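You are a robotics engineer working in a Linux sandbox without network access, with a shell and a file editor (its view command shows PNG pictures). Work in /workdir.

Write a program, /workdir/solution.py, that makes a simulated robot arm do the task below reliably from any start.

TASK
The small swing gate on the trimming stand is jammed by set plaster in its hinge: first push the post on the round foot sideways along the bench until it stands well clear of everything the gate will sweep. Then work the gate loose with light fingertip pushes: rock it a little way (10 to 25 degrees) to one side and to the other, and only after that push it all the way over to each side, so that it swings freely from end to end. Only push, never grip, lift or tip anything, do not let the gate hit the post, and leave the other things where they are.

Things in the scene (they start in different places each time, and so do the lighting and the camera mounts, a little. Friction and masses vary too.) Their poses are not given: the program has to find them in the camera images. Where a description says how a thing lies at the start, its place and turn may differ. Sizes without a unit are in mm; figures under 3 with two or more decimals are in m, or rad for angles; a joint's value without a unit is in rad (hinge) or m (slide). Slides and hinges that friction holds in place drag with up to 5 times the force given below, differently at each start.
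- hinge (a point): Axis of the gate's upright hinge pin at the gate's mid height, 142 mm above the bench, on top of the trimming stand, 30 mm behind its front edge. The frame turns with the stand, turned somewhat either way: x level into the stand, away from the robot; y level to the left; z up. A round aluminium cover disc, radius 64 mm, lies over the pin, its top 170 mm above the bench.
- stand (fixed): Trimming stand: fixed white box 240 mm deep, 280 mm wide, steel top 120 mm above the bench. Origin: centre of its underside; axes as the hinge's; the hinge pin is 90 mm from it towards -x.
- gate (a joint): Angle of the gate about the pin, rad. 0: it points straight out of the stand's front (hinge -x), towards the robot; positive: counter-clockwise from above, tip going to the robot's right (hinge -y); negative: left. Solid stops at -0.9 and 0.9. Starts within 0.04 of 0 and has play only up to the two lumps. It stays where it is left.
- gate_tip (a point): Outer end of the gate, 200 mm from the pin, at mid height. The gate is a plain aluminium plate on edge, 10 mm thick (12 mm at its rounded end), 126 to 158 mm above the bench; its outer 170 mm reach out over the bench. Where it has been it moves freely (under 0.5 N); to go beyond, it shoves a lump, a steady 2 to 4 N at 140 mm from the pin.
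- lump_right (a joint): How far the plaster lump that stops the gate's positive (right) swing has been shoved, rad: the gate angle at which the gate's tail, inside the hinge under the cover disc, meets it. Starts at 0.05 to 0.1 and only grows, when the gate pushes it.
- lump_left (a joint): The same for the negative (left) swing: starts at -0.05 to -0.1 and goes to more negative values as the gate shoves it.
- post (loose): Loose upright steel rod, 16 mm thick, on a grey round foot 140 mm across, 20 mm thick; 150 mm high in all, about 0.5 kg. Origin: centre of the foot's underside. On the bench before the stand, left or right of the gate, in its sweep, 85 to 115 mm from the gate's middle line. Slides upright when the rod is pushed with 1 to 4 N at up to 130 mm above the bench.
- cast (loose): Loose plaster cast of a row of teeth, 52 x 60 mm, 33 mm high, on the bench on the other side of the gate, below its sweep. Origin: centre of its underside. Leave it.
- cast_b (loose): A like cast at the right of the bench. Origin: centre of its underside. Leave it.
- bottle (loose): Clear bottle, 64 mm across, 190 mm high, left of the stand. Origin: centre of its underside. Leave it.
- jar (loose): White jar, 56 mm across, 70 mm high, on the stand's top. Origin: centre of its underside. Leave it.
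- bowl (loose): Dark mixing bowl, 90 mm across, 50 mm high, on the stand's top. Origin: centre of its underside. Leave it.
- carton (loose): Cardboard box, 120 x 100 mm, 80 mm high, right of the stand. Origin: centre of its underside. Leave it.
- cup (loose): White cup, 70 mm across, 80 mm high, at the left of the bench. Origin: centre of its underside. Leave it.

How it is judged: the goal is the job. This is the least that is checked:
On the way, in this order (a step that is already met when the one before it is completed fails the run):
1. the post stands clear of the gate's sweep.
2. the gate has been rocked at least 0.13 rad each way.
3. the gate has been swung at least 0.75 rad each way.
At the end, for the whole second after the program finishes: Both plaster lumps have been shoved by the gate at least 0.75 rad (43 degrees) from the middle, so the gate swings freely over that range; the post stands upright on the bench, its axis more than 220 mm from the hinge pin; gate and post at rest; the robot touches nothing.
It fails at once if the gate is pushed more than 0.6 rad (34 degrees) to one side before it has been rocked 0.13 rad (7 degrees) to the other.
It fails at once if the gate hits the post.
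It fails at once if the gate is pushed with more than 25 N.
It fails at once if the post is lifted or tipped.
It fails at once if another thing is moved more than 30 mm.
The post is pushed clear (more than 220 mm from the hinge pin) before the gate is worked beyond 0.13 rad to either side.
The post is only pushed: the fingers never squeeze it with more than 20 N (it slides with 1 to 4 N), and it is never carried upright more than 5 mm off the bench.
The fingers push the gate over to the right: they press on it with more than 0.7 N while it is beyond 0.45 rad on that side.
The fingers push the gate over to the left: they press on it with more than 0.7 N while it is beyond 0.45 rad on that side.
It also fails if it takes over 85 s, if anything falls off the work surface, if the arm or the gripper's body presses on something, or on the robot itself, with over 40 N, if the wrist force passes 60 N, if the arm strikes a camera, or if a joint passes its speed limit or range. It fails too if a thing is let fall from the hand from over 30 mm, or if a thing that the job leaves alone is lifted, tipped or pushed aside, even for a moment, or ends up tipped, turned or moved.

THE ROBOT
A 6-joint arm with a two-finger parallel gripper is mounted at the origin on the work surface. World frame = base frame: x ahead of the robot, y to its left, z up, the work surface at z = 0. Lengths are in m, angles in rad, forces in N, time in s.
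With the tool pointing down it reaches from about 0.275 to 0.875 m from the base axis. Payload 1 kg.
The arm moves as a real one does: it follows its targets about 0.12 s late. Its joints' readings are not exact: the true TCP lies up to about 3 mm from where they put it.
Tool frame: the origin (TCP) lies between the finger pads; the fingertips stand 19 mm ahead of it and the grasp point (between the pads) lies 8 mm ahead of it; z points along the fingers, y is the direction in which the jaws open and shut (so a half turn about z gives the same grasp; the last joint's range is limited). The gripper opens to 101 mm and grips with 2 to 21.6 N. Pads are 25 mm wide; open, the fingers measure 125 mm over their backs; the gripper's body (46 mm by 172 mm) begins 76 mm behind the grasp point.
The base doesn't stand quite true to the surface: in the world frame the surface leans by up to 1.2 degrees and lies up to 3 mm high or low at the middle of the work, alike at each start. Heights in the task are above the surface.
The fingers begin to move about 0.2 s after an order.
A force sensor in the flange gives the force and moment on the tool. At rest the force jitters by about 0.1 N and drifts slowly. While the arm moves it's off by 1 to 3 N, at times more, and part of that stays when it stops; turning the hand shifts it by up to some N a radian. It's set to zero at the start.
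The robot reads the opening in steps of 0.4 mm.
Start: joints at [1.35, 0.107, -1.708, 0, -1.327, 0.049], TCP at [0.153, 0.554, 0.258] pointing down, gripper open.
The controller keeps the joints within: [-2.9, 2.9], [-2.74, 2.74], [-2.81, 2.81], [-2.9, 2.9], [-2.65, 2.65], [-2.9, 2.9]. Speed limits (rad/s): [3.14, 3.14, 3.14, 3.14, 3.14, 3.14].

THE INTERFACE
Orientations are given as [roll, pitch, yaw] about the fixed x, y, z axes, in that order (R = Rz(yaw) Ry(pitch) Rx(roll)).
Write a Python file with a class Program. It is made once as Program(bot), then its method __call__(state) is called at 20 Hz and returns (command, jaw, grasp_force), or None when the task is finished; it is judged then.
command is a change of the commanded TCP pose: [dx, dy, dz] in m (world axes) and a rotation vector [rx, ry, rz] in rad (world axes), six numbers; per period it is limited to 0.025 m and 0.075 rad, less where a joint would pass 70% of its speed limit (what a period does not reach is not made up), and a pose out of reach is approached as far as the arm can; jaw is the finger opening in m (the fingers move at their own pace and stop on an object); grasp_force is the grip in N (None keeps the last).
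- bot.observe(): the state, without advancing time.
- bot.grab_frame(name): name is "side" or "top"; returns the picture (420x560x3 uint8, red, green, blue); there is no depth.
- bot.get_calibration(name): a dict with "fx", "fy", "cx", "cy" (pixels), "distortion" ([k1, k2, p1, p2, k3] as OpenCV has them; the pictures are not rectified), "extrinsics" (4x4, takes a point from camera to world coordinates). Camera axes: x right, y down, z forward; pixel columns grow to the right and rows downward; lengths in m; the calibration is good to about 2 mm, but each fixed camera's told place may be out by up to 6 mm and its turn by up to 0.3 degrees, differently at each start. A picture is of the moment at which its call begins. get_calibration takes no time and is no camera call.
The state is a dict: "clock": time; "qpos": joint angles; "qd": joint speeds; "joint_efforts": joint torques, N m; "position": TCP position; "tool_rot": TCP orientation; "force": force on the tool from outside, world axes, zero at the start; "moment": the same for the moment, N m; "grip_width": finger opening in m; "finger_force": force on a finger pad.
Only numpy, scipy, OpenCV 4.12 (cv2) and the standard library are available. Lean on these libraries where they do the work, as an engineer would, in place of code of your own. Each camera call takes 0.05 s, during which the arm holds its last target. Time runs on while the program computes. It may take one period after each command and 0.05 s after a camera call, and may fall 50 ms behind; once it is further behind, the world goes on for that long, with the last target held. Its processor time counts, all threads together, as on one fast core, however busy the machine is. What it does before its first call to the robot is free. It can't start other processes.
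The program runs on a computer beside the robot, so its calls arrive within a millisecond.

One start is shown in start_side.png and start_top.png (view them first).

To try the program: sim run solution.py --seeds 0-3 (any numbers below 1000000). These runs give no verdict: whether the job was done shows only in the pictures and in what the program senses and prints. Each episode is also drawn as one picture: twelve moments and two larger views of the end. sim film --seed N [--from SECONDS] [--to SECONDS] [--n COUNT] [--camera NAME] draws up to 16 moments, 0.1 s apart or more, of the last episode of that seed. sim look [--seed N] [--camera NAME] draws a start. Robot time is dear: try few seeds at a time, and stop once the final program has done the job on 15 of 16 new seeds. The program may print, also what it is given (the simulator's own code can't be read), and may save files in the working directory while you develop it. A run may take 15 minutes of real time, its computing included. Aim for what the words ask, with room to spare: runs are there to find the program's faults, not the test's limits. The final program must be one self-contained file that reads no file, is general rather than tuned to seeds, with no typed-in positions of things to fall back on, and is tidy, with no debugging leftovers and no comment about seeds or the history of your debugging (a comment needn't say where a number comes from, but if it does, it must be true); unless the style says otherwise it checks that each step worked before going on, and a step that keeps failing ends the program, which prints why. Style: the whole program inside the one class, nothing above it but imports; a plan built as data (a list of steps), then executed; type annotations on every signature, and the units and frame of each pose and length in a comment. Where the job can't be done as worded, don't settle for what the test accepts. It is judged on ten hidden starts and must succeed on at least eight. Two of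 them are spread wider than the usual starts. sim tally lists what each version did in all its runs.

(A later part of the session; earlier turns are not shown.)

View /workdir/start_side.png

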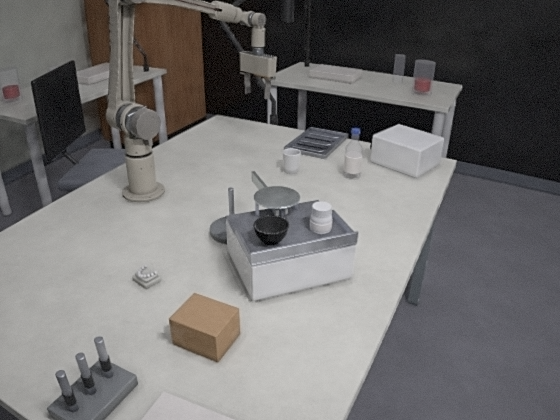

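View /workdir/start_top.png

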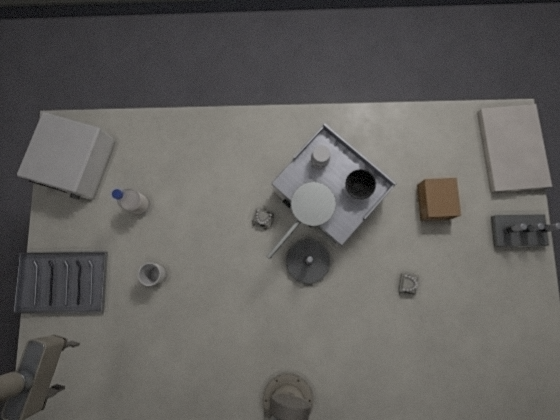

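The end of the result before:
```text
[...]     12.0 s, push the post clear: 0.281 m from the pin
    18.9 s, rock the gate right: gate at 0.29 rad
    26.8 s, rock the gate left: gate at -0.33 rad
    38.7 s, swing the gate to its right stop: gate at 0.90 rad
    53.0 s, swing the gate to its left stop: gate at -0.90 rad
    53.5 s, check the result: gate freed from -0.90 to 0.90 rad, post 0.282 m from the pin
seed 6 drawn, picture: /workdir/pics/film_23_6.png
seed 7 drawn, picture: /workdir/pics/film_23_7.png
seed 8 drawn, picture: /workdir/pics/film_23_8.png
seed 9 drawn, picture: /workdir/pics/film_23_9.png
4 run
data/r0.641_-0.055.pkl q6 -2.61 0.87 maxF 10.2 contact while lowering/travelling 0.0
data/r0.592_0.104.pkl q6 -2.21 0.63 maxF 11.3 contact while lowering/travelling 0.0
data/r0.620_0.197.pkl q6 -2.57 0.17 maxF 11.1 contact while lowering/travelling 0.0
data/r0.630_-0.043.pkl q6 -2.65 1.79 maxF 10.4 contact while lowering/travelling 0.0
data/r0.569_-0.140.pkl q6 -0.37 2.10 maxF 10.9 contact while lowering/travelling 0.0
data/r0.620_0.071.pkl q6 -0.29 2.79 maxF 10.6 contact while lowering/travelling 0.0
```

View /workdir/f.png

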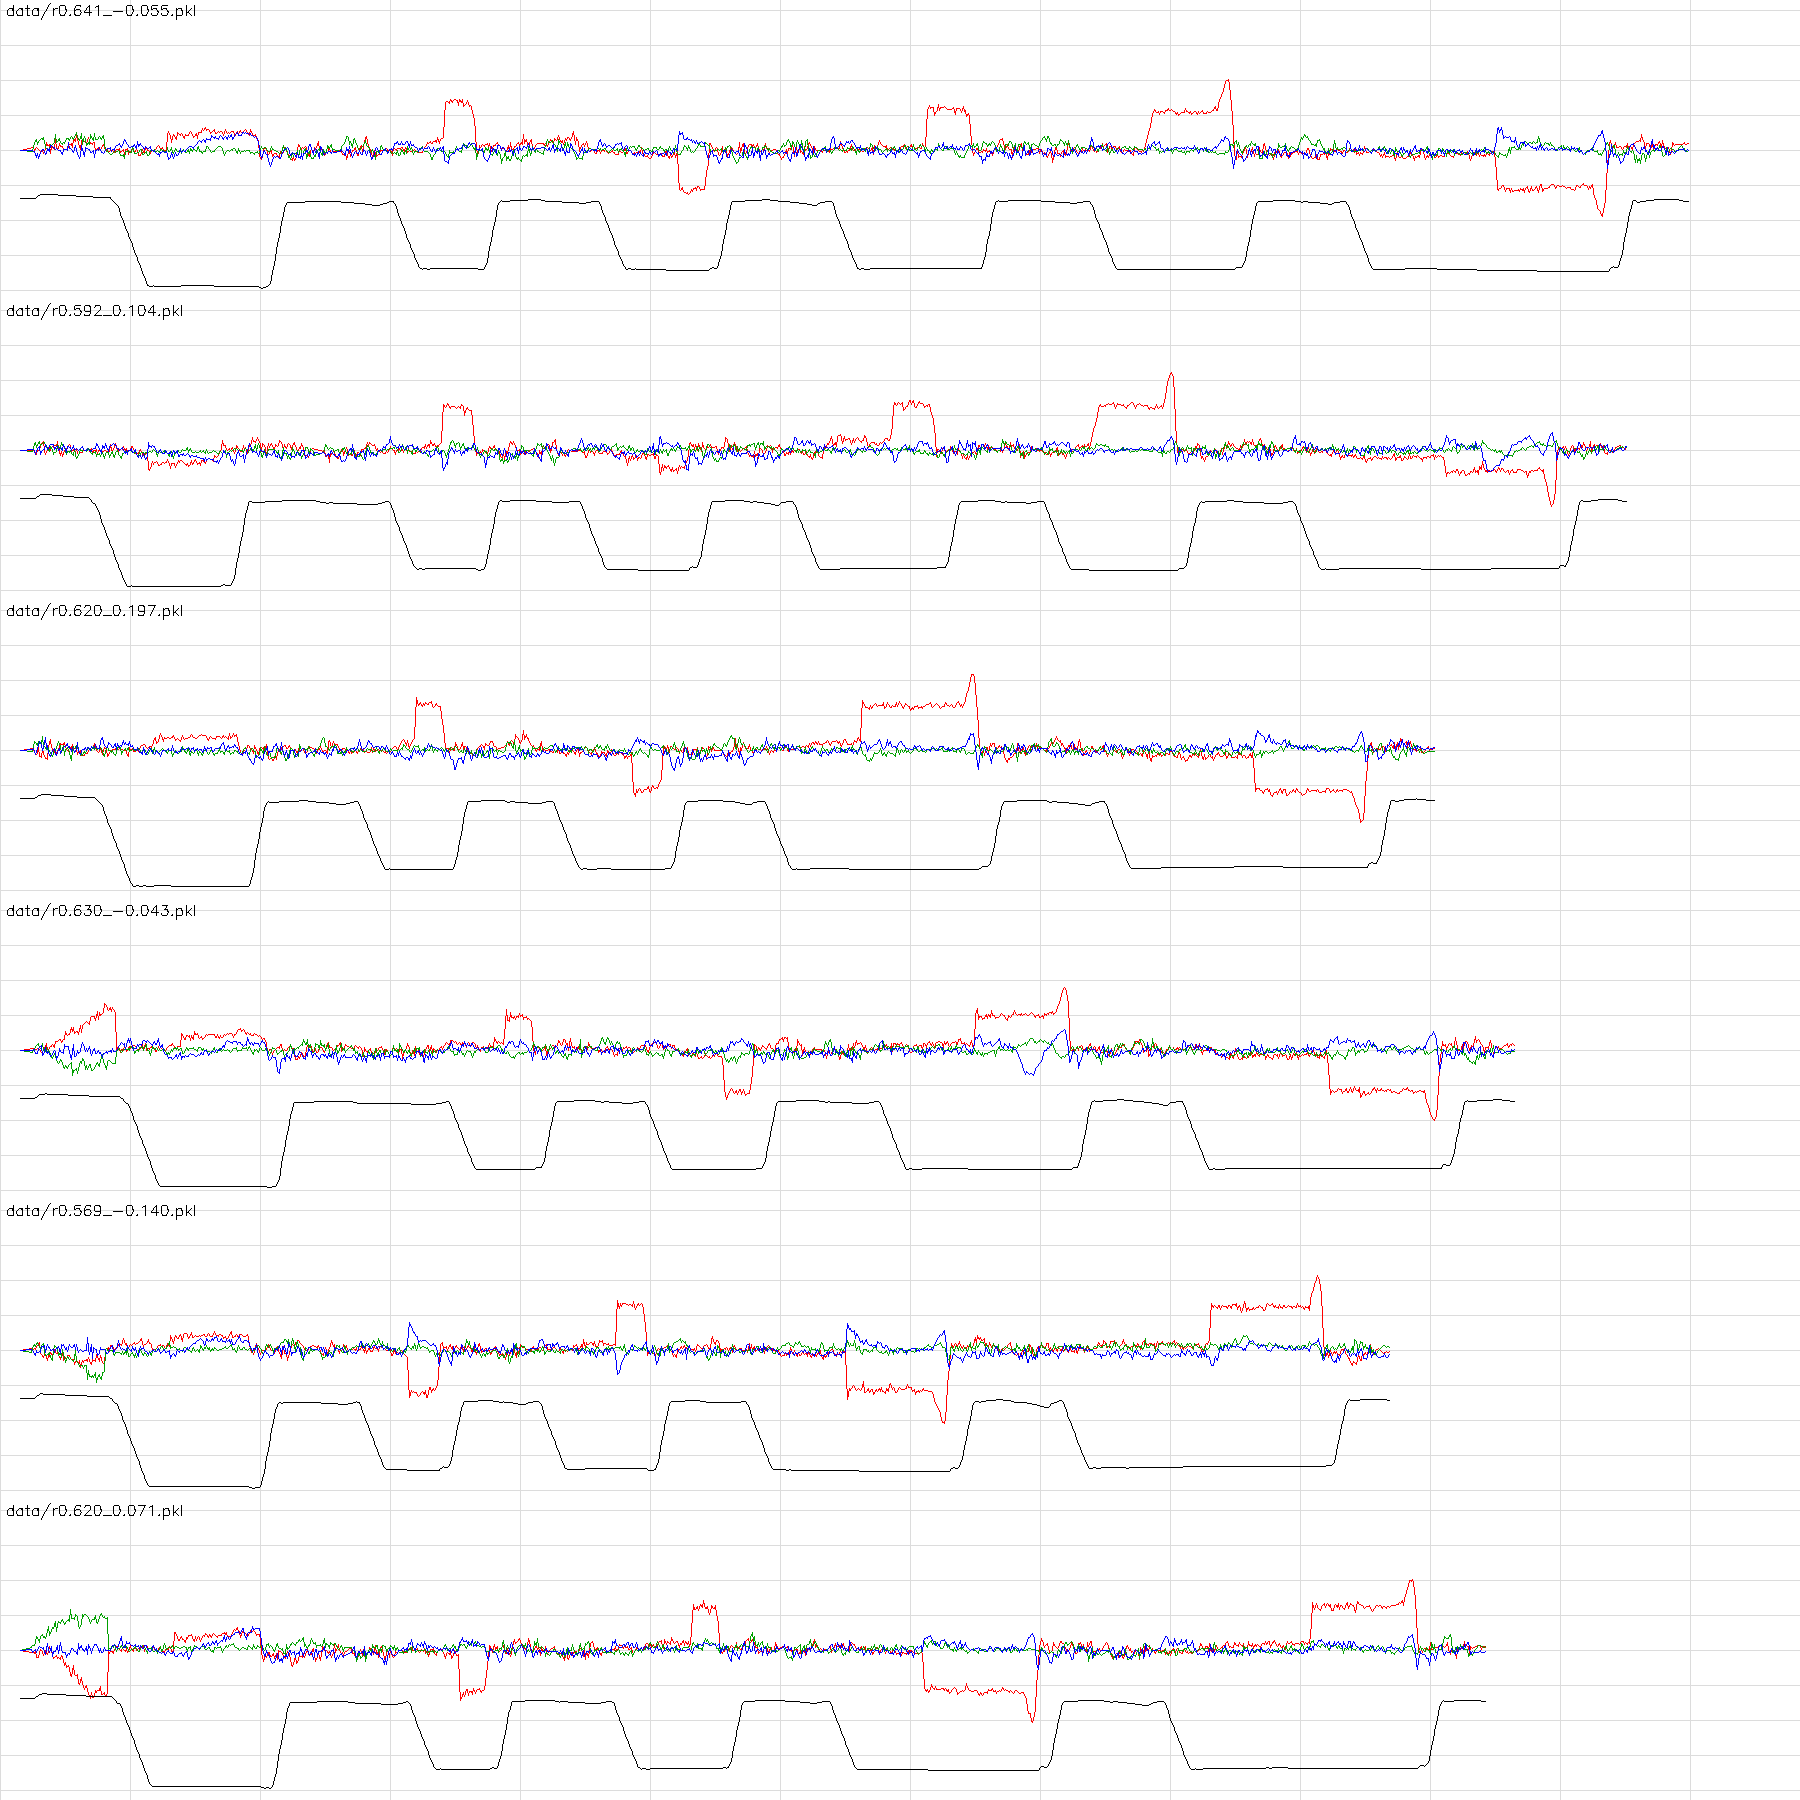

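```bash
cd /workdir; sim film --seed 8 --from 6 --to 11 --n 6 --camera side
```

View /workdir/pics/film_19_5.png

```text
picture: /workdir/pics/part_0_8.png
```

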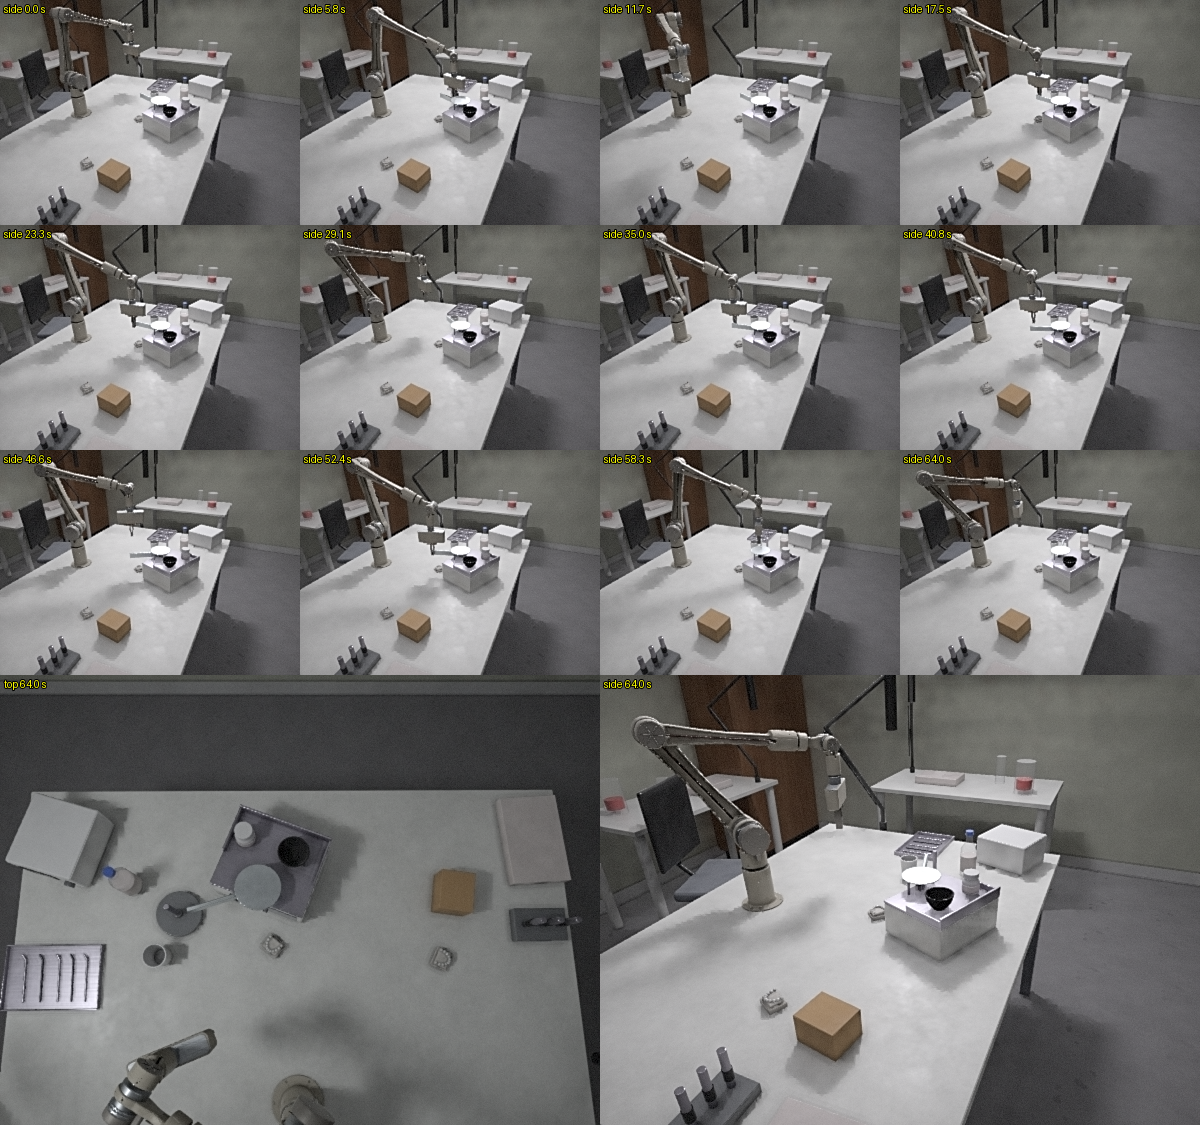

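View /workdir/pics/part_0_8.png

```bash
cd /workdir; cat solution.py; awk 'length>104' solution.py
```

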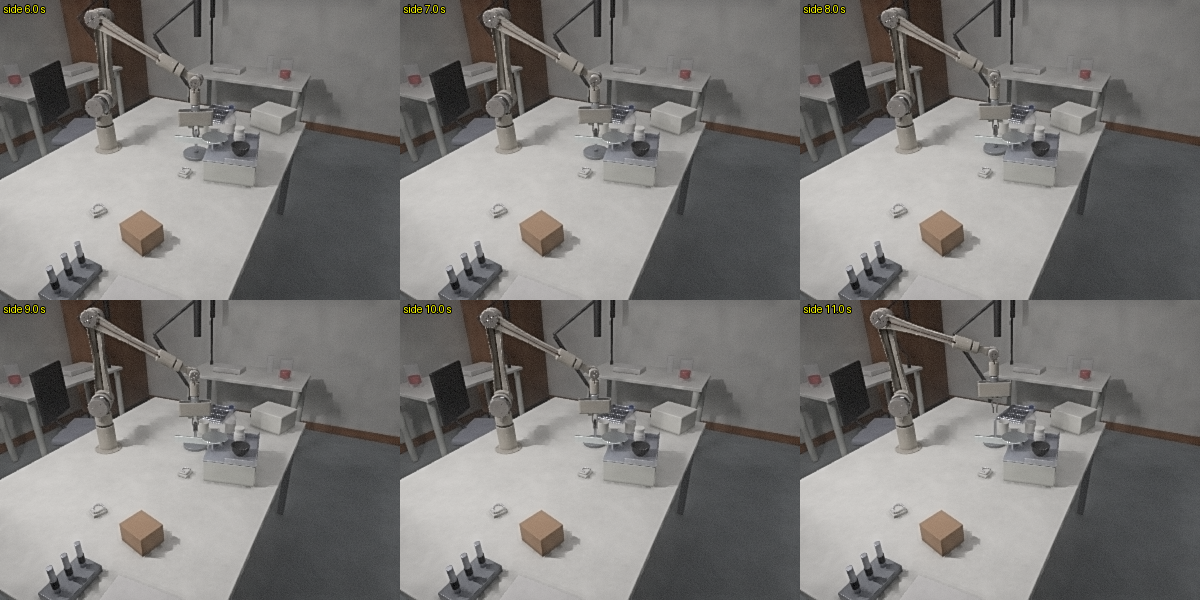

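```text
"""Push the post clear of the swing gate, then rock the gate and swing it to both stops."""
from typing import Any, Callable, Generator, Optional

import cv2
import numpy as np
from scipy import ndimage
from scipy.spatial.transform import Rotation


class Program:
    """Lengths are in m, angles in rad, forces in N and times in s.

    A `place` is (x, y) in the world frame. A `pose` is (x, y, z, yaw) of the middle of the
    fingertips in the world frame, the tool pointing down and its x axis at `yaw`.
    The hinge frame has x into the stand and y to the left. Gate angles are 0 along hinge -x
    and positive towards hinge -y (the robot's right). A `side` is +1 (right) or -1 (left).
    """

    Order = tuple[np.ndarray, float, float]
    Motion = Generator[Order, None, Any]

    class StepFailed(Exception):
        """A step did not have its effect; the message says why."""

    # Things: sizes in m, heights above the bench.
    DISC_RADIUS, DISC_TOP = 0.064, 0.170
    STAND_FRONT, STAND_BACK = -0.030, 0.210      # hinge x
    STAND_HALF_WIDTH, STAND_TOP = 0.140, 0.120
    GATE_LENGTH, GATE_HALF_THICKNESS = 0.200, 0.005
    GATE_BOTTOM, GATE_TOP = 0.126, 0.158
    GATE_STOP = 0.9                              # rad
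    FOOT_RADIUS, FOOT_TOP = 0.070, 0.020
    ROD_RADIUS, ROD_TOP = 0.008, 0.150

    # Robot.
    PERIOD = 0.05                                # s
    TIP_AHEAD = 0.019                            # m from the TCP along tool z
    FINGER_HALF_WIDTH = 0.0125                   # m along tool x, the pushing direction
    MIN_REACH = 0.285                            # m from the base axis
    ARM_LAG = 0.15                               # s from an order to the motion
    ARM_GIVE = 0.15                              # rad of gate angle the arm may give way
    WRIST_RANGE = 2.7                            # rad between tool yaw and the arm's bearing
    GRIP_FORCE = 5.0                             # N
    NOTCH_JAW = 0.011                            # m: a notch too narrow for the rod to enter

    # Motion: heights are world z of the fingertips, in m.
    TRAVEL_Z, POST_Z, GATE_Z = 0.225, 0.105, 0.128
    VIEW_PLACE = (0.20, 0.26)                    # m, world (x, +-y): out of the camera's way
    STANDOFF = 0.020                             # m from finger to thing on the way down
    PUSH_RADIUS = 0.180                          # m from the pin
    TRAVEL_SPEED, LIFT_SPEED, LOWER_SPEED = 0.35, 0.20, 0.10    # m/s
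    POST_SPEED, CREEP_SPEED = 0.045, 0.012       # m/s
    SHOVE_SPEED, BACK_SPEED = 0.055, 0.080       # m/s
    YIELD_RATE = 0.002                           # m/s per N of rubbing
    TURN_SPEED = 1.0                             # rad/s
    BUMP_FORCE, POST_FORCE, GATE_FORCE = 8.0, 10.0, 21.0        # N, limits
    TOUCH_FORCE = 0.1                            # N on a finger pad
    STOP_FORCE = 3.0                             # N above the lump's drag: the solid stop

    # Goals.
    POST_CLEAR = 0.245                           # m from the pin, the least accepted
    POST_GOAL = 0.285                            # m from the pin, aimed at
    ROCK_ANGLE, ROCKED_ANGLE = 0.305, 0.19       # rad, aimed at and the least accepted
    CREEP_ANGLE = 0.76                           # rad, from where the stop is felt for
    SWUNG_ANGLE = 0.82                           # rad, the least accepted
    TRIES = 3
    TIME_LIMIT = 83.0                            # s

    # The top picture is resampled on the bench plane: rows along world x, columns along y.
    MAP_ORIGIN = np.array([0.05, -0.75])         # m, world
    MAP_CELL = 0.002                             # m
    MAP_SHAPE = (500, 750)
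    MIN_MATCH = 0.25                             # least edge score that counts as seen

    def __init__(self, bot: Any) -> None:
        self.bot = bot
        self.camera = bot.get_calibration("top")
        self.eye = np.asarray(self.camera["extrinsics"])[:3, 3]     # m, world
        self.state: dict = {}
        self.target = np.zeros(4)                # commanded pose
        self.jaw = self.NOTCH_JAW                # m
        self.rests: list[tuple[np.ndarray, np.ndarray]] = []        # tool rotation, force
        self.sensor_bias = np.zeros(3)           # N, tool frame
        self.edges = np.zeros(self.MAP_SHAPE, complex)
        self.slopes = np.zeros(self.MAP_SHAPE, complex)
        self.contrast = np.zeros(self.MAP_SHAPE)
        self.hinge = np.zeros(2)                 # place
        self.stand_yaw = 0.0                     # rad, hinge x in the world
        self.post = np.zeros(2)                  # place
        self.gate = 0.0                          # rad
        self.freed = {+1: 0.0, -1: 0.0}          # rad the gate has been seen to reach per side
        self.angle_error = {+1: 0.0, -1: 0.0}    # rad the fingers tell more than the camera
        self.lump_drag = {+1: 0.0, -1: 0.0}      # N at the fingers
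        self.plan: list[tuple[str, Callable[..., Program.Motion], tuple]] = [
            ("find the gate and the post", self.survey, ()),
            ("push the post clear", self.clear_post, ()),
            ("rock the gate right", self.rock_gate, (+1,)),
            ("rock the gate left", self.rock_gate, (-1,)),
            ("swing the gate to its right stop", self.swing_gate, (+1,)),
            ("swing the gate to its left stop", self.swing_gate, (-1,)),
            ("check the result", self.check_result, ()),
        ]
        self.orders = self.execute()

    def __call__(self, state: dict) -> Optional[Order]:
        self.state = state
        if state["clock"] > self.TIME_LIMIT:
            print("Stopped: out of time.")
            return None
        return next(self.orders, None)

    def execute(self) -> Motion:
        """Run the plan; each step checks its own effect and is repeated if that fails."""
        for name, step, arguments in self.plan:
            for attempt in range(1, self.TRIES + 1):
                try:
                    result = yield from step(*arguments)
                except self.StepFailed as failure:
                    print(f"{name}: try {attempt} failed: {failure}")
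                    yield from self.lift()
                else:
                    print(f"{self.state['clock']:.1f} s, {name}: {result}")
                    break
            else:
                print(f"Stopped: could not {name}.")
                return

    # ---------------------------------------------------------------- steps

    def survey(self) -> Motion:
        """Locate the stand, the gate and the post from the start pose."""
        yield from self.hold(0.8)
        self.target = self.measured_pose()
        self.tare()
        self.photograph()
        self.hinge, self.stand_yaw = self.find_stand()
        self.gate = self.find_gate(0.0)
        self.post = self.find_post(self.from_hinge(np.array([-0.13, 0.0])), 0.16)
        return (f"pin at {self.hinge.round(3)} m, stand turned {self.stand_yaw:.2f} rad, "
                f"post at {self.post.round(3)} m")

    def clear_post(self) -> Motion:
        """Slide the post out of the sweep, its rod lying in the notch between the fingertips."""
        heading, length = self.choose_post_push()
        direction = self.unit(heading)
        touch = self.post - (self.ROD_RADIUS + self.FINGER_HALF_WIDTH) * direction
        start = np.r_[touch - self.STANDOFF * direction, self.POST_Z, self.hand_yaw(heading, touch)]
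        ahead = np.r_[direction, 0.0, 0.0]
        self.jaw = self.NOTCH_JAW
        yield from self.approach(start)
        blocked = yield from self.move(start + (self.STANDOFF + length) * ahead, self.POST_SPEED,
                                       lambda: np.linalg.norm(self.load()) > self.POST_FORCE)
        yield from self.move(self.target - self.STANDOFF * ahead, self.BACK_SPEED)
        expected = self.post + length / 2 * direction
        yield from self.step_aside_and_look(self.hinge[1] - self.target[1])
        self.post = self.find_post(expected, length / 2 + 0.05)
        if self.post_distance() < self.POST_CLEAR:
            raise self.StepFailed(f"the post is only {self.post_distance():.3f} m from the pin"
                                  + (" and is blocked" if blocked else ""))
        return f"{self.post_distance():.3f} m from the pin"

    def rock_gate(self, side: int) -> Motion:
        """Push the gate a little way to one side."""
        if side * self.gate < self.ROCKED_ANGLE:
            yield from self.push_gate(side, self.ROCK_ANGLE, to_stop=False)
        if side * self.gate < self.ROCKED_ANGLE:
            raise self.StepFailed(f"the gate only reached {self.gate:.2f} rad")
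        return f"gate at {self.gate:.2f} rad"

    def swing_gate(self, side: int) -> Motion:
        """Push the gate over to one side until the fingers feel its stop."""
        yield from self.push_gate(side, self.CREEP_ANGLE, to_stop=True)
        if side * self.gate < self.SWUNG_ANGLE:
            raise self.StepFailed(f"the gate only reached {self.gate:.2f} rad")
        return f"gate at {self.gate:.2f} rad"

    def check_result(self) -> Motion:
        """See that gate and post are at rest and that the post is still clear."""
        gate = self.gate
        yield from self.hold(0.3)
        self.photograph()
        self.gate, self.post = self.find_gate(gate), self.find_post(self.post, 0.04)
        if abs(self.gate - gate) > 0.03:
            raise self.StepFailed("the gate is not at rest")
        if self.post_distance() < self.POST_CLEAR - 0.005:
            raise self.StepFailed("the post is no longer clear")
        return (f"gate freed from {-self.freed[-1]:.2f} to {self.freed[+1]:.2f} rad, "
                f"post {self.post_distance():.3f} m from the pin")

    # ---------------------------------------------------------------- pushing

    def push_gate(self, side: int, goal: float, to_stop: bool) -> Motion:
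        """Push the gate to `goal` rad on `side`, then on to its stop if asked, and look at it.

        Angles in here are counted towards `side`. The arm gives way under load, so the push
        ends on the measured angle and not on the commanded one.
        """
        hand_turn = self.hand_yaw(self.stand_yaw + np.pi / 2, self.hinge) - self.stand_yaw
        behind = self.GATE_HALF_THICKNESS + self.FINGER_HALF_WIDTH
        give = np.zeros(2)                       # m yielded along the gate (outwards) and upwards
        presses: list[float] = []

        def pose_at(angle: float) -> np.ndarray:
            """The pose in which the fingers lie flat on the gate at `angle`."""
            turn = self.stand_yaw + side * angle
            place = (self.hinge - (self.PUSH_RADIUS + give[0]) * self.unit(turn)
                     + side * behind * self.unit(turn + np.pi / 2))
            return np.r_[place, self.GATE_Z + give[1], self.reachable_yaw(turn + hand_turn, place)]

        def angle_of(pose: np.ndarray) -> float:
            """The angle of a gate that lies on the fingers in `pose`."""
            x, y = self.to_hinge(pose[:2])
            return float(np.arctan2(-side * y, -x) + np.arcsin(behind / np.hypot(x, y)))

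        def feel() -> float:
            """The push on the gate, N; the fingers yield to whatever drags along its face."""
            turn = self.stand_yaw + side * angle_of(self.target)
            load = self.load()
            if self.state["finger_force"] > self.TOUCH_FORCE:
                rubbing = np.array([-load[:2] @ self.unit(turn), load[2]])
                give[:] = np.clip(give + self.YIELD_RATE * self.PERIOD * rubbing,
                                  (-0.010, -0.004), (0.006, 0.008))
            presses.append(side * load[:2] @ self.unit(turn + np.pi / 2))
            return float(np.mean(presses[-2:]))

        def arc(last: float, speed: float, stop: Callable[[], bool]) -> Program.Motion:
            first = angle_of(self.target)
            return self.follow(lambda part: pose_at(first + part * (last - first)),
                               abs(last - first) * self.PUSH_RADIUS / speed, stop)

        self.jaw = 0.0
        goal += self.angle_error[side]
        yield from self.approach(pose_at(side * self.gate - self.STANDOFF / self.PUSH_RADIUS))
        lead = self.SHOVE_SPEED * self.ARM_LAG / self.PUSH_RADIUS
        yield from arc(goal + self.ARM_GIVE, self.SHOVE_SPEED,
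                       lambda: feel() > self.GATE_FORCE or angle_of(self.measured_pose()) > goal - lead)
        if to_stop:
            self.lump_drag[side] = max(self.lump_drag[side], float(np.median(presses[-12:])))
            limit = min(self.lump_drag[side] + self.STOP_FORCE, self.GATE_FORCE)
            yield from arc(self.GATE_STOP + 0.1 + self.ARM_GIVE, self.CREEP_SPEED,
                           lambda: feel() > limit)
        else:
            yield from self.hold(0.25)
        felt = angle_of(self.measured_pose())
        yield from arc(felt - 0.09, self.BACK_SPEED, lambda: False)
        yield from self.step_aside_and_look(self.target[1])
        self.gate = self.find_gate(side * (felt - self.angle_error[side]))
        self.freed[side] = max(self.freed[side], side * self.gate)
        self.angle_error[side] = float(np.clip(felt - side * self.gate, -0.08, 0.08))

    def choose_post_push(self) -> tuple[float, float]:
        """World heading (rad) and length (m) of a sideways push that keeps the foot off things."""
        post = self.to_hinge(self.post)
        cells = np.argwhere(self.contrast > 0.035)
        weights = np.minimum(self.contrast[tuple(cells.T)], 0.1) - 0.035
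        things = self.to_hinge(self.MAP_ORIGIN + cells * self.MAP_CELL)
        keep = ((np.linalg.norm(things - post, axis=1) > self.FOOT_RADIUS + 0.03)
                & (np.linalg.norm(things - post, axis=1) < 0.4)
                & (things[:, 1] * np.sign(post[1]) > 0.06)
                & (self.stand_distance(things) > 0.04))
        things, weights = things[keep] - post, weights[keep]
        options = []
        for slant in np.radians(np.arange(5, 66, 5)):        # from sideways towards hinge -x
            direction = np.array([-np.sin(slant), np.sign(post[1]) * np.cos(slant)])
            for goal in self.POST_GOAL - np.array([0.0, 0.0125, 0.025]):
                along = post @ direction
                length = np.sqrt(max(along ** 2 + goal ** 2 - post @ post, 0.0)) - along
                nearest = np.clip(things @ direction, 0.0, length)[:, None] * direction
                gaps = np.linalg.norm(things - nearest, axis=1) - self.FOOT_RADIUS
                crowding = weights @ np.clip(1 - gaps / 0.04, 0.0, 1.0) ** 2
                hand_end = self.from_hinge(post + (length - self.STANDOFF) * direction)
                overreach = max(self.MIN_REACH - np.linalg.norm(hand_end), 0.0)
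                cost = (5 * crowding + 200 * overreach + 20 * (self.POST_GOAL - goal)
                        + abs(slant - np.radians(15)))
                options.append((cost, np.arctan2(direction[1], direction[0]), length))
< truncated lines 276-300 >
...[2] < self.TRAVEL_Z:
            yield from self.move(np.r_[self.target[:2], self.TRAVEL_Z, self.target[3]],
                                 self.LIFT_SPEED)

    def travel(self, place: np.ndarray, yaw: float) -> Motion:
        """Swing around the base, above everything, to `place`."""
        yaw = self.reachable_yaw(yaw, place)
        first, last = (np.r_[np.hypot(x, y), np.arctan2(y, x), z, turn]
                       for x, y, z, turn in (self.target, (*place, self.TRAVEL_Z, yaw)))
        change = last - first

        def path(part: float) -> np.ndarray:
            radius, bearing, z, turn = first + part * change
            return np.r_[radius * self.unit(bearing), z, turn]

        length = np.hypot(change[0], change[1] * (first[0] + last[0]) / 2)
        turn = max(abs(change[3]), abs(change[1]), abs(change[3] - change[1]) / 1.6)
        yield from self.follow(path, max(length / self.TRAVEL_SPEED, turn / self.TURN_SPEED),
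                               ramp=0.4)

    def move(self, pose: np.ndarray, speed: float,
             stop: Callable[[], bool] = lambda: False) -> Motion:
        """Move straight to `pose` at `speed` m/s; returns True if `stop` cut it short."""
        first = self.target.copy()
        return (yield from self.follow(lambda part: first + part * (pose - first),
                                       np.linalg.norm((pose - first)[:3]) / speed, stop))

    def follow(self, path: Callable[[float], np.ndarray], duration: float,
               stop: Callable[[], bool] = lambda: False, ramp: float = 0.2) -> Motion:
        """Command the poses path(0..1), easing in and out; returns True if `stop` cut it short."""
        pace = np.convolve(np.ones(max(int(np.ceil(duration / self.PERIOD)), 1)),
                           np.ones(round(ramp / self.PERIOD)))
        for part in np.cumsum(pace) / pace.sum():
            if stop():
                return True
            yield self.order(path(part))
        return False

    def settle(self) -> Motion:
        """Rest in free space, take out what the arm is off its target, and zero the force."""
        yield from self.hold(0.25)
        wanted, self.target = self.target, self.measured_pose()
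        self.tare()
        yield from self.move(wanted, self.LIFT_SPEED)

    def hold(self, duration: float) -> Motion:
        for _ in range(round(duration / self.PERIOD)):
            yield self.order(self.target)

    def order(self, pose: np.ndarray) -> Order:
        change, self.target = pose - self.target, pose
        return np.r_[change[:3], 0.0, 0.0, change[3]], self.jaw, self.GRIP_FORCE

    def measured_pose(self) -> np.ndarray:
        turn = self.tool_rotation()
        return np.r_[self.state["position"] + self.TIP_AHEAD * turn[:, 2],
                     self.target[3] + self.wrap(np.arctan2(turn[1, 0], turn[0, 0]) - self.target[3])]

    def tool_rotation(self) -> np.ndarray:
        return Rotation.from_euler("xyz", self.state["tool_rot"]).as_matrix()

    def hand_yaw(self, heading: float, place: np.ndarray) -> float:
        """World yaw that lays tool x along +-`heading` with the least wrist turn at `place`."""
        bearing = np.arctan2(place[1], place[0])
        return float(bearing + self.wrap(2 * (heading - bearing)) / 2)

    def reachable_yaw(self, yaw: float, place: np.ndarray) -> float:
        """The world yaw nearest to `yaw` that the last joint can give at `place`."""
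        bearing = np.arctan2(place[1], place[0])
        return float(np.clip(yaw, bearing - self.WRIST_RANGE, bearing + self.WRIST_RANGE))

    # ---------------------------------------------------------------- force

    def tare(self) -> None:
        """Note the reading with nothing touched, and refit the bias that turns with the hand."""
        self.rests.append((self.tool_rotation(), np.array(self.state["force"])))
        turns, forces = (np.array(values) for values in zip(*self.rests))
        rows = np.vstack([(turns - turns.mean(0)).reshape(-1, 3), 0.1 * np.eye(3)])
        values = np.r_[(forces - forces.mean(0)).ravel(), np.zeros(3)]
        self.sensor_bias = np.linalg.lstsq(rows, values, rcond=None)[0]

    def load(self) -> np.ndarray:
        """Force on the tool from outside since the last tare, N, world axes."""
        turn, force = self.rests[-1]
        return self.state["force"] - force - (self.tool_rotation() - turn) @ self.sensor_bias

    # ---------------------------------------------------------------- vision

    def photograph(self) -> None:
        """Map the top view onto the bench plane and take its edges.

        `edges` holds the squared gradient as a complex number over its local strength, so it
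        tells an edge's direction whichever side is brighter and however the scene is lit.
        `slopes` is the plain gradient of log brightness, x + iy, and `contrast` its strength.
        """
        frame = np.mean([self.bot.grab_frame("top") for _ in range(3)], axis=0, dtype=np.float32)
        camera = self.camera
        lens = np.array([[camera["fx"], 0, camera["cx"]], [0, camera["fy"], camera["cy"]], [0, 0, 1]])
        cell_to_world = np.array([[0, self.MAP_CELL, self.MAP_ORIGIN[0]],
                                  [self.MAP_CELL, 0, self.MAP_ORIGIN[1]], [0, 0, 0], [0, 0, 1]])
        cell_to_ray = (np.linalg.inv(camera["extrinsics"]) @ cell_to_world)[:3]
        maps = cv2.initUndistortRectifyMap(lens, np.asarray(camera["distortion"]),
                                           np.linalg.inv(cell_to_ray), np.eye(3),
                                           self.MAP_SHAPE[::-1], cv2.CV_32FC1)
        bench = cv2.remap(np.log(frame + 20), *maps, cv2.INTER_CUBIC, borderMode=cv2.BORDER_REPLICATE)
        gradient = (cv2.Sobel(bench, -1, 0, 1) + 1j * cv2.Sobel(bench, -1, 1, 0)) / 8
        squared = (gradient ** 2).mean(axis=2)
        self.contrast = np.sqrt(np.abs(squared))
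        self.slopes = gradient.mean(axis=2)
        self.edges = squared / (cv2.GaussianBlur(np.abs(squared), (0, 0), 2.0) + 0.01 ** 2)

    def sample(self, field: np.ndarray, places: np.ndarray, height: Any) -> np.ndarray:
        """The values of a bench map where points at world `places`, `height` m up, are seen."""
        scale = np.asarray(self.eye[2] / (self.eye[2] - height))[..., None]
        cells = (self.eye[:2] + (places - self.eye[:2]) * scale - self.MAP_ORIGIN) / self.MAP_CELL
        return ndimage.map_coordinates(field, np.moveaxis(cells, -1, 0), order=1)

    def edge_score(self, places: np.ndarray, height: float, normals: np.ndarray) -> np.ndarray:
        """Mean match, along the last axis of points, to edges with these world normal angles."""
        return (self.sample(self.edges, places, height) * np.exp(-2j * normals)).real.mean(axis=-1)

    def find_circles(self, radius: float, height: float) -> tuple[np.ndarray, np.ndarray]:
        """Places and scores of level circles of `radius` m at `height` m, best first."""
        scale = self.eye[2] / (self.eye[2] - height)
        size = radius * scale / self.MAP_CELL
        rows, columns = np.indices((2 * int(size) + 7,) * 2) - (int(size) + 3)
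        ring = np.exp(-0.5 * ((np.hypot(rows, columns) - size) / 0.8) ** 2)
        kernel = ring / ring.sum() * np.exp(2j * np.arctan2(columns, rows))
        scores = sum(cv2.filter2D(part(self.edges).astype(np.float32), -1, part(kernel))
                     for part in (np.real, np.imag))
        cells = np.argwhere((scores == ndimage.maximum_filter(scores, 15)) & (scores > 0.1))
        cells = cells[np.argsort(-scores[tuple(cells.T)])]
        places = self.eye[:2] + (self.MAP_ORIGIN + cells * self.MAP_CELL - self.eye[:2]) / scale
        return places, scores[tuple(cells.T)]

    def places_around(self, place: np.ndarray, span: float) -> np.ndarray:
        """A 17 by 17 grid of places within `span` m of `place`, shaped (289, 1, 2)."""
        return place + span / 8 * (np.indices((17, 17)).reshape(2, -1).T[:, None] - 8)

    def refine_disc(self, place: np.ndarray) -> np.ndarray:
        angles = np.linspace(0, 2 * np.pi, 90, endpoint=False)
        centres = self.places_around(place, 0.004)
        scores = self.edge_score(centres + self.DISC_RADIUS * self.unit(angles), self.DISC_TOP, angles)
        return centres[scores.argmax(), 0]

    def refine_post(self, place: np.ndarray) -> np.ndarray:
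        """Fit the dark outline of the foot and the bright top of the rod, starting at `place`."""
        angles = np.linspace(0, 2 * np.pi, 90, endpoint=False)
        outwards = self.unit(angles)
        facing = outwards @ (self.eye[:2] - place) > self.FOOT_RADIUS
        centres = self.places_around(place, 0.008)
        foot = self.sample(self.slopes, centres + self.FOOT_RADIUS * outwards,
                           np.where(facing, 0.0, self.FOOT_TOP))
        rod = self.sample(self.slopes, centres + self.ROD_RADIUS * outwards, self.ROD_TOP)
        scores = ((foot - 0.5 * rod) * np.exp(-1j * angles)).real.mean(axis=1)
        return centres[scores.argmax(), 0]

    def refine_stand_yaw(self, hinge: np.ndarray, yaw: float) -> float:
        """Fit the stand's world yaw to the directions of its edges, whatever their heights."""
        yaws = yaw + np.arange(-0.08, 0.08, 0.004)[:, None, None]
        shifts = np.arange(-0.012, 0.0125, 0.001)[:, None]
        parts = np.linspace(0.0, 1.0, 40)
        width = self.STAND_HALF_WIDTH - 0.005
        across = np.linspace(-width, width, 80)
        lines = [(self.STAND_FRONT + shifts, across[np.abs(across) > self.DISC_RADIUS], 0.0),
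                 (self.STAND_BACK + shifts, across, 0.0)]
        lines += [(first + parts * (last - first), sign * self.STAND_HALF_WIDTH + shifts, np.pi / 2)
                  for sign in (1, -1) for first, last in ((-0.025, 0.06), (0.09, 0.2))]
        total = 0.0
        for x, y, normal in lines:
            places = (hinge + x[..., None] * self.unit(yaws)
                      + y[..., None] * self.unit(yaws + np.pi / 2))
            total += self.edge_score(places, self.STAND_TOP, yaws + normal).max(axis=1)
        return float(yaws.ravel()[np.argmax(total)])

    def stand_score(self, hinge: np.ndarray, yaws: np.ndarray) -> np.ndarray:
        """Edge score of the front and sides of the stand's top for each world yaw."""
        front = [(self.STAND_FRONT, sign * y, 0.0) for sign in (1, -1)
                 for y in np.linspace(self.DISC_RADIUS + 0.005, self.STAND_HALF_WIDTH, 15)]
        sides = [(x, sign * self.STAND_HALF_WIDTH, np.pi / 2) for sign in (1, -1)
                 for x in np.linspace(self.STAND_FRONT, self.STAND_BACK, 40)]
        x, y, normal = np.array(front + sides).T
        yaws = yaws[:, None]
        places = hinge + x[:, None] * self.unit(yaws) + y[:, None] * self.unit(yaws + np.pi / 2)
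        return self.edge_score(places, self.STAND_TOP, yaws + normal)

    def gate_score(self, hinge: np.ndarray, headings: np.ndarray) -> np.ndarray:
        """Edge score of the gate's three visible long edges for each world heading of its tip."""
        headings = headings[:, None, None]
        across = self.unit(headings + np.pi / 2)
        towards_eye = across * np.sign(across @ (self.eye[:2] - hinge))[..., None]
        radii = np.linspace(0.085, self.GATE_LENGTH - 0.005, 40).reshape(4, 10, 1)
        spine = hinge + radii * self.unit(headings)
        quarters = np.mean([self.edge_score(spine + sign * self.GATE_HALF_THICKNESS * towards_eye,
                                            height, headings + np.pi / 2)
                            for sign, height in ((-1, self.GATE_TOP), (1, self.GATE_TOP),
                                                 (1, self.GATE_BOTTOM))], axis=0)
        # The weaker quarters weigh most: other things' edges match only a part of the length.
        return np.sort(quarters, axis=1) @ (0.35, 0.35, 0.2, 0.1)

    def find_stand(self) -> tuple[np.ndarray, float]:
        """Place of the pin and world yaw of the stand: the disc that has stand and gate around it."""
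        yaws = np.arange(-1.3, 1.3, 0.005)
        places, scores = self.find_circles(self.DISC_RADIUS, self.DISC_TOP)
        options = []
        for place, disc in zip(places[:6], scores):
            pin = self.refine_disc(place)
            stand, gate = self.stand_score(pin, yaws), self.gate_score(pin, yaws + np.pi)
            match = (disc + stand + ndimage.maximum_filter1d(gate, 21)) / 3
            options.append((match.max(), pin, float(yaws[match.argmax()])))
        match, pin, yaw = max(options, key=lambda option: option[0], default=(0.0, None, None))
        if match < self.MIN_MATCH:
            raise self.StepFailed("the stand is not seen")
        return pin, self.refine_stand_yaw(pin, yaw)

    def find_gate(self, expected: float) -> float:
        """The gate's angle, rad; of two like matches the one nearer to `expected` rad wins."""
        angles = np.arange(-1.0, 1.0, 0.004)
        scores = self.gate_score(self.hinge, self.stand_yaw + np.pi + angles)
        best = np.argmax(scores - 3 * np.clip(np.abs(angles - expected) - 0.05, 0.0, 0.1))
        if scores[best] < self.MIN_MATCH:
            raise self.StepFailed("the gate is not seen")
        return float(angles[best])

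    def find_post(self, near: np.ndarray, within: float) -> np.ndarray:
        """Place of the post, looked for `within` m of the place `near`."""
        for place, score in zip(*self.find_circles(self.FOOT_RADIUS, self.FOOT_TOP / 2)):
            on_bench = self.stand_distance(self.to_hinge(place)) > self.FOOT_RADIUS - 0.015
            if score > self.MIN_MATCH and on_bench and np.linalg.norm(place - near) < within:
                return self.refine_post(place)
        raise self.StepFailed("the post is not seen")

    # ---------------------------------------------------------------- geometry

    def post_distance(self) -> float:
        """Distance from the pin to the post's axis, m."""
        return float(np.linalg.norm(self.post - self.hinge))

    def stand_distance(self, points: np.ndarray) -> np.ndarray:
        """Distance (m) from the stand's outline to (x, y) points in the hinge frame."""
        nearest = np.clip(points, (self.STAND_FRONT, -self.STAND_HALF_WIDTH),
                          (self.STAND_BACK, self.STAND_HALF_WIDTH))
        return np.linalg.norm(points - nearest, axis=-1)

    def to_hinge(self, places: np.ndarray) -> np.ndarray:
        """World (x, y) to hinge (x, y), m."""
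        return (places - self.hinge) @ self.unit(self.stand_yaw + np.array([0, np.pi / 2])).T

    def from_hinge(self, points: np.ndarray) -> np.ndarray:
        """Hinge (x, y) to world (x, y), m."""
        return self.hinge + points @ self.unit(self.stand_yaw + np.array([0, np.pi / 2]))

    @staticmethod
    def unit(angle: Any) -> np.ndarray:
        return np.stack([np.cos(angle), np.sin(angle)], axis=-1)

    @staticmethod
    def wrap(angle: float) -> float:
        return (angle + np.pi) % (2 * np.pi) - np.pi
```

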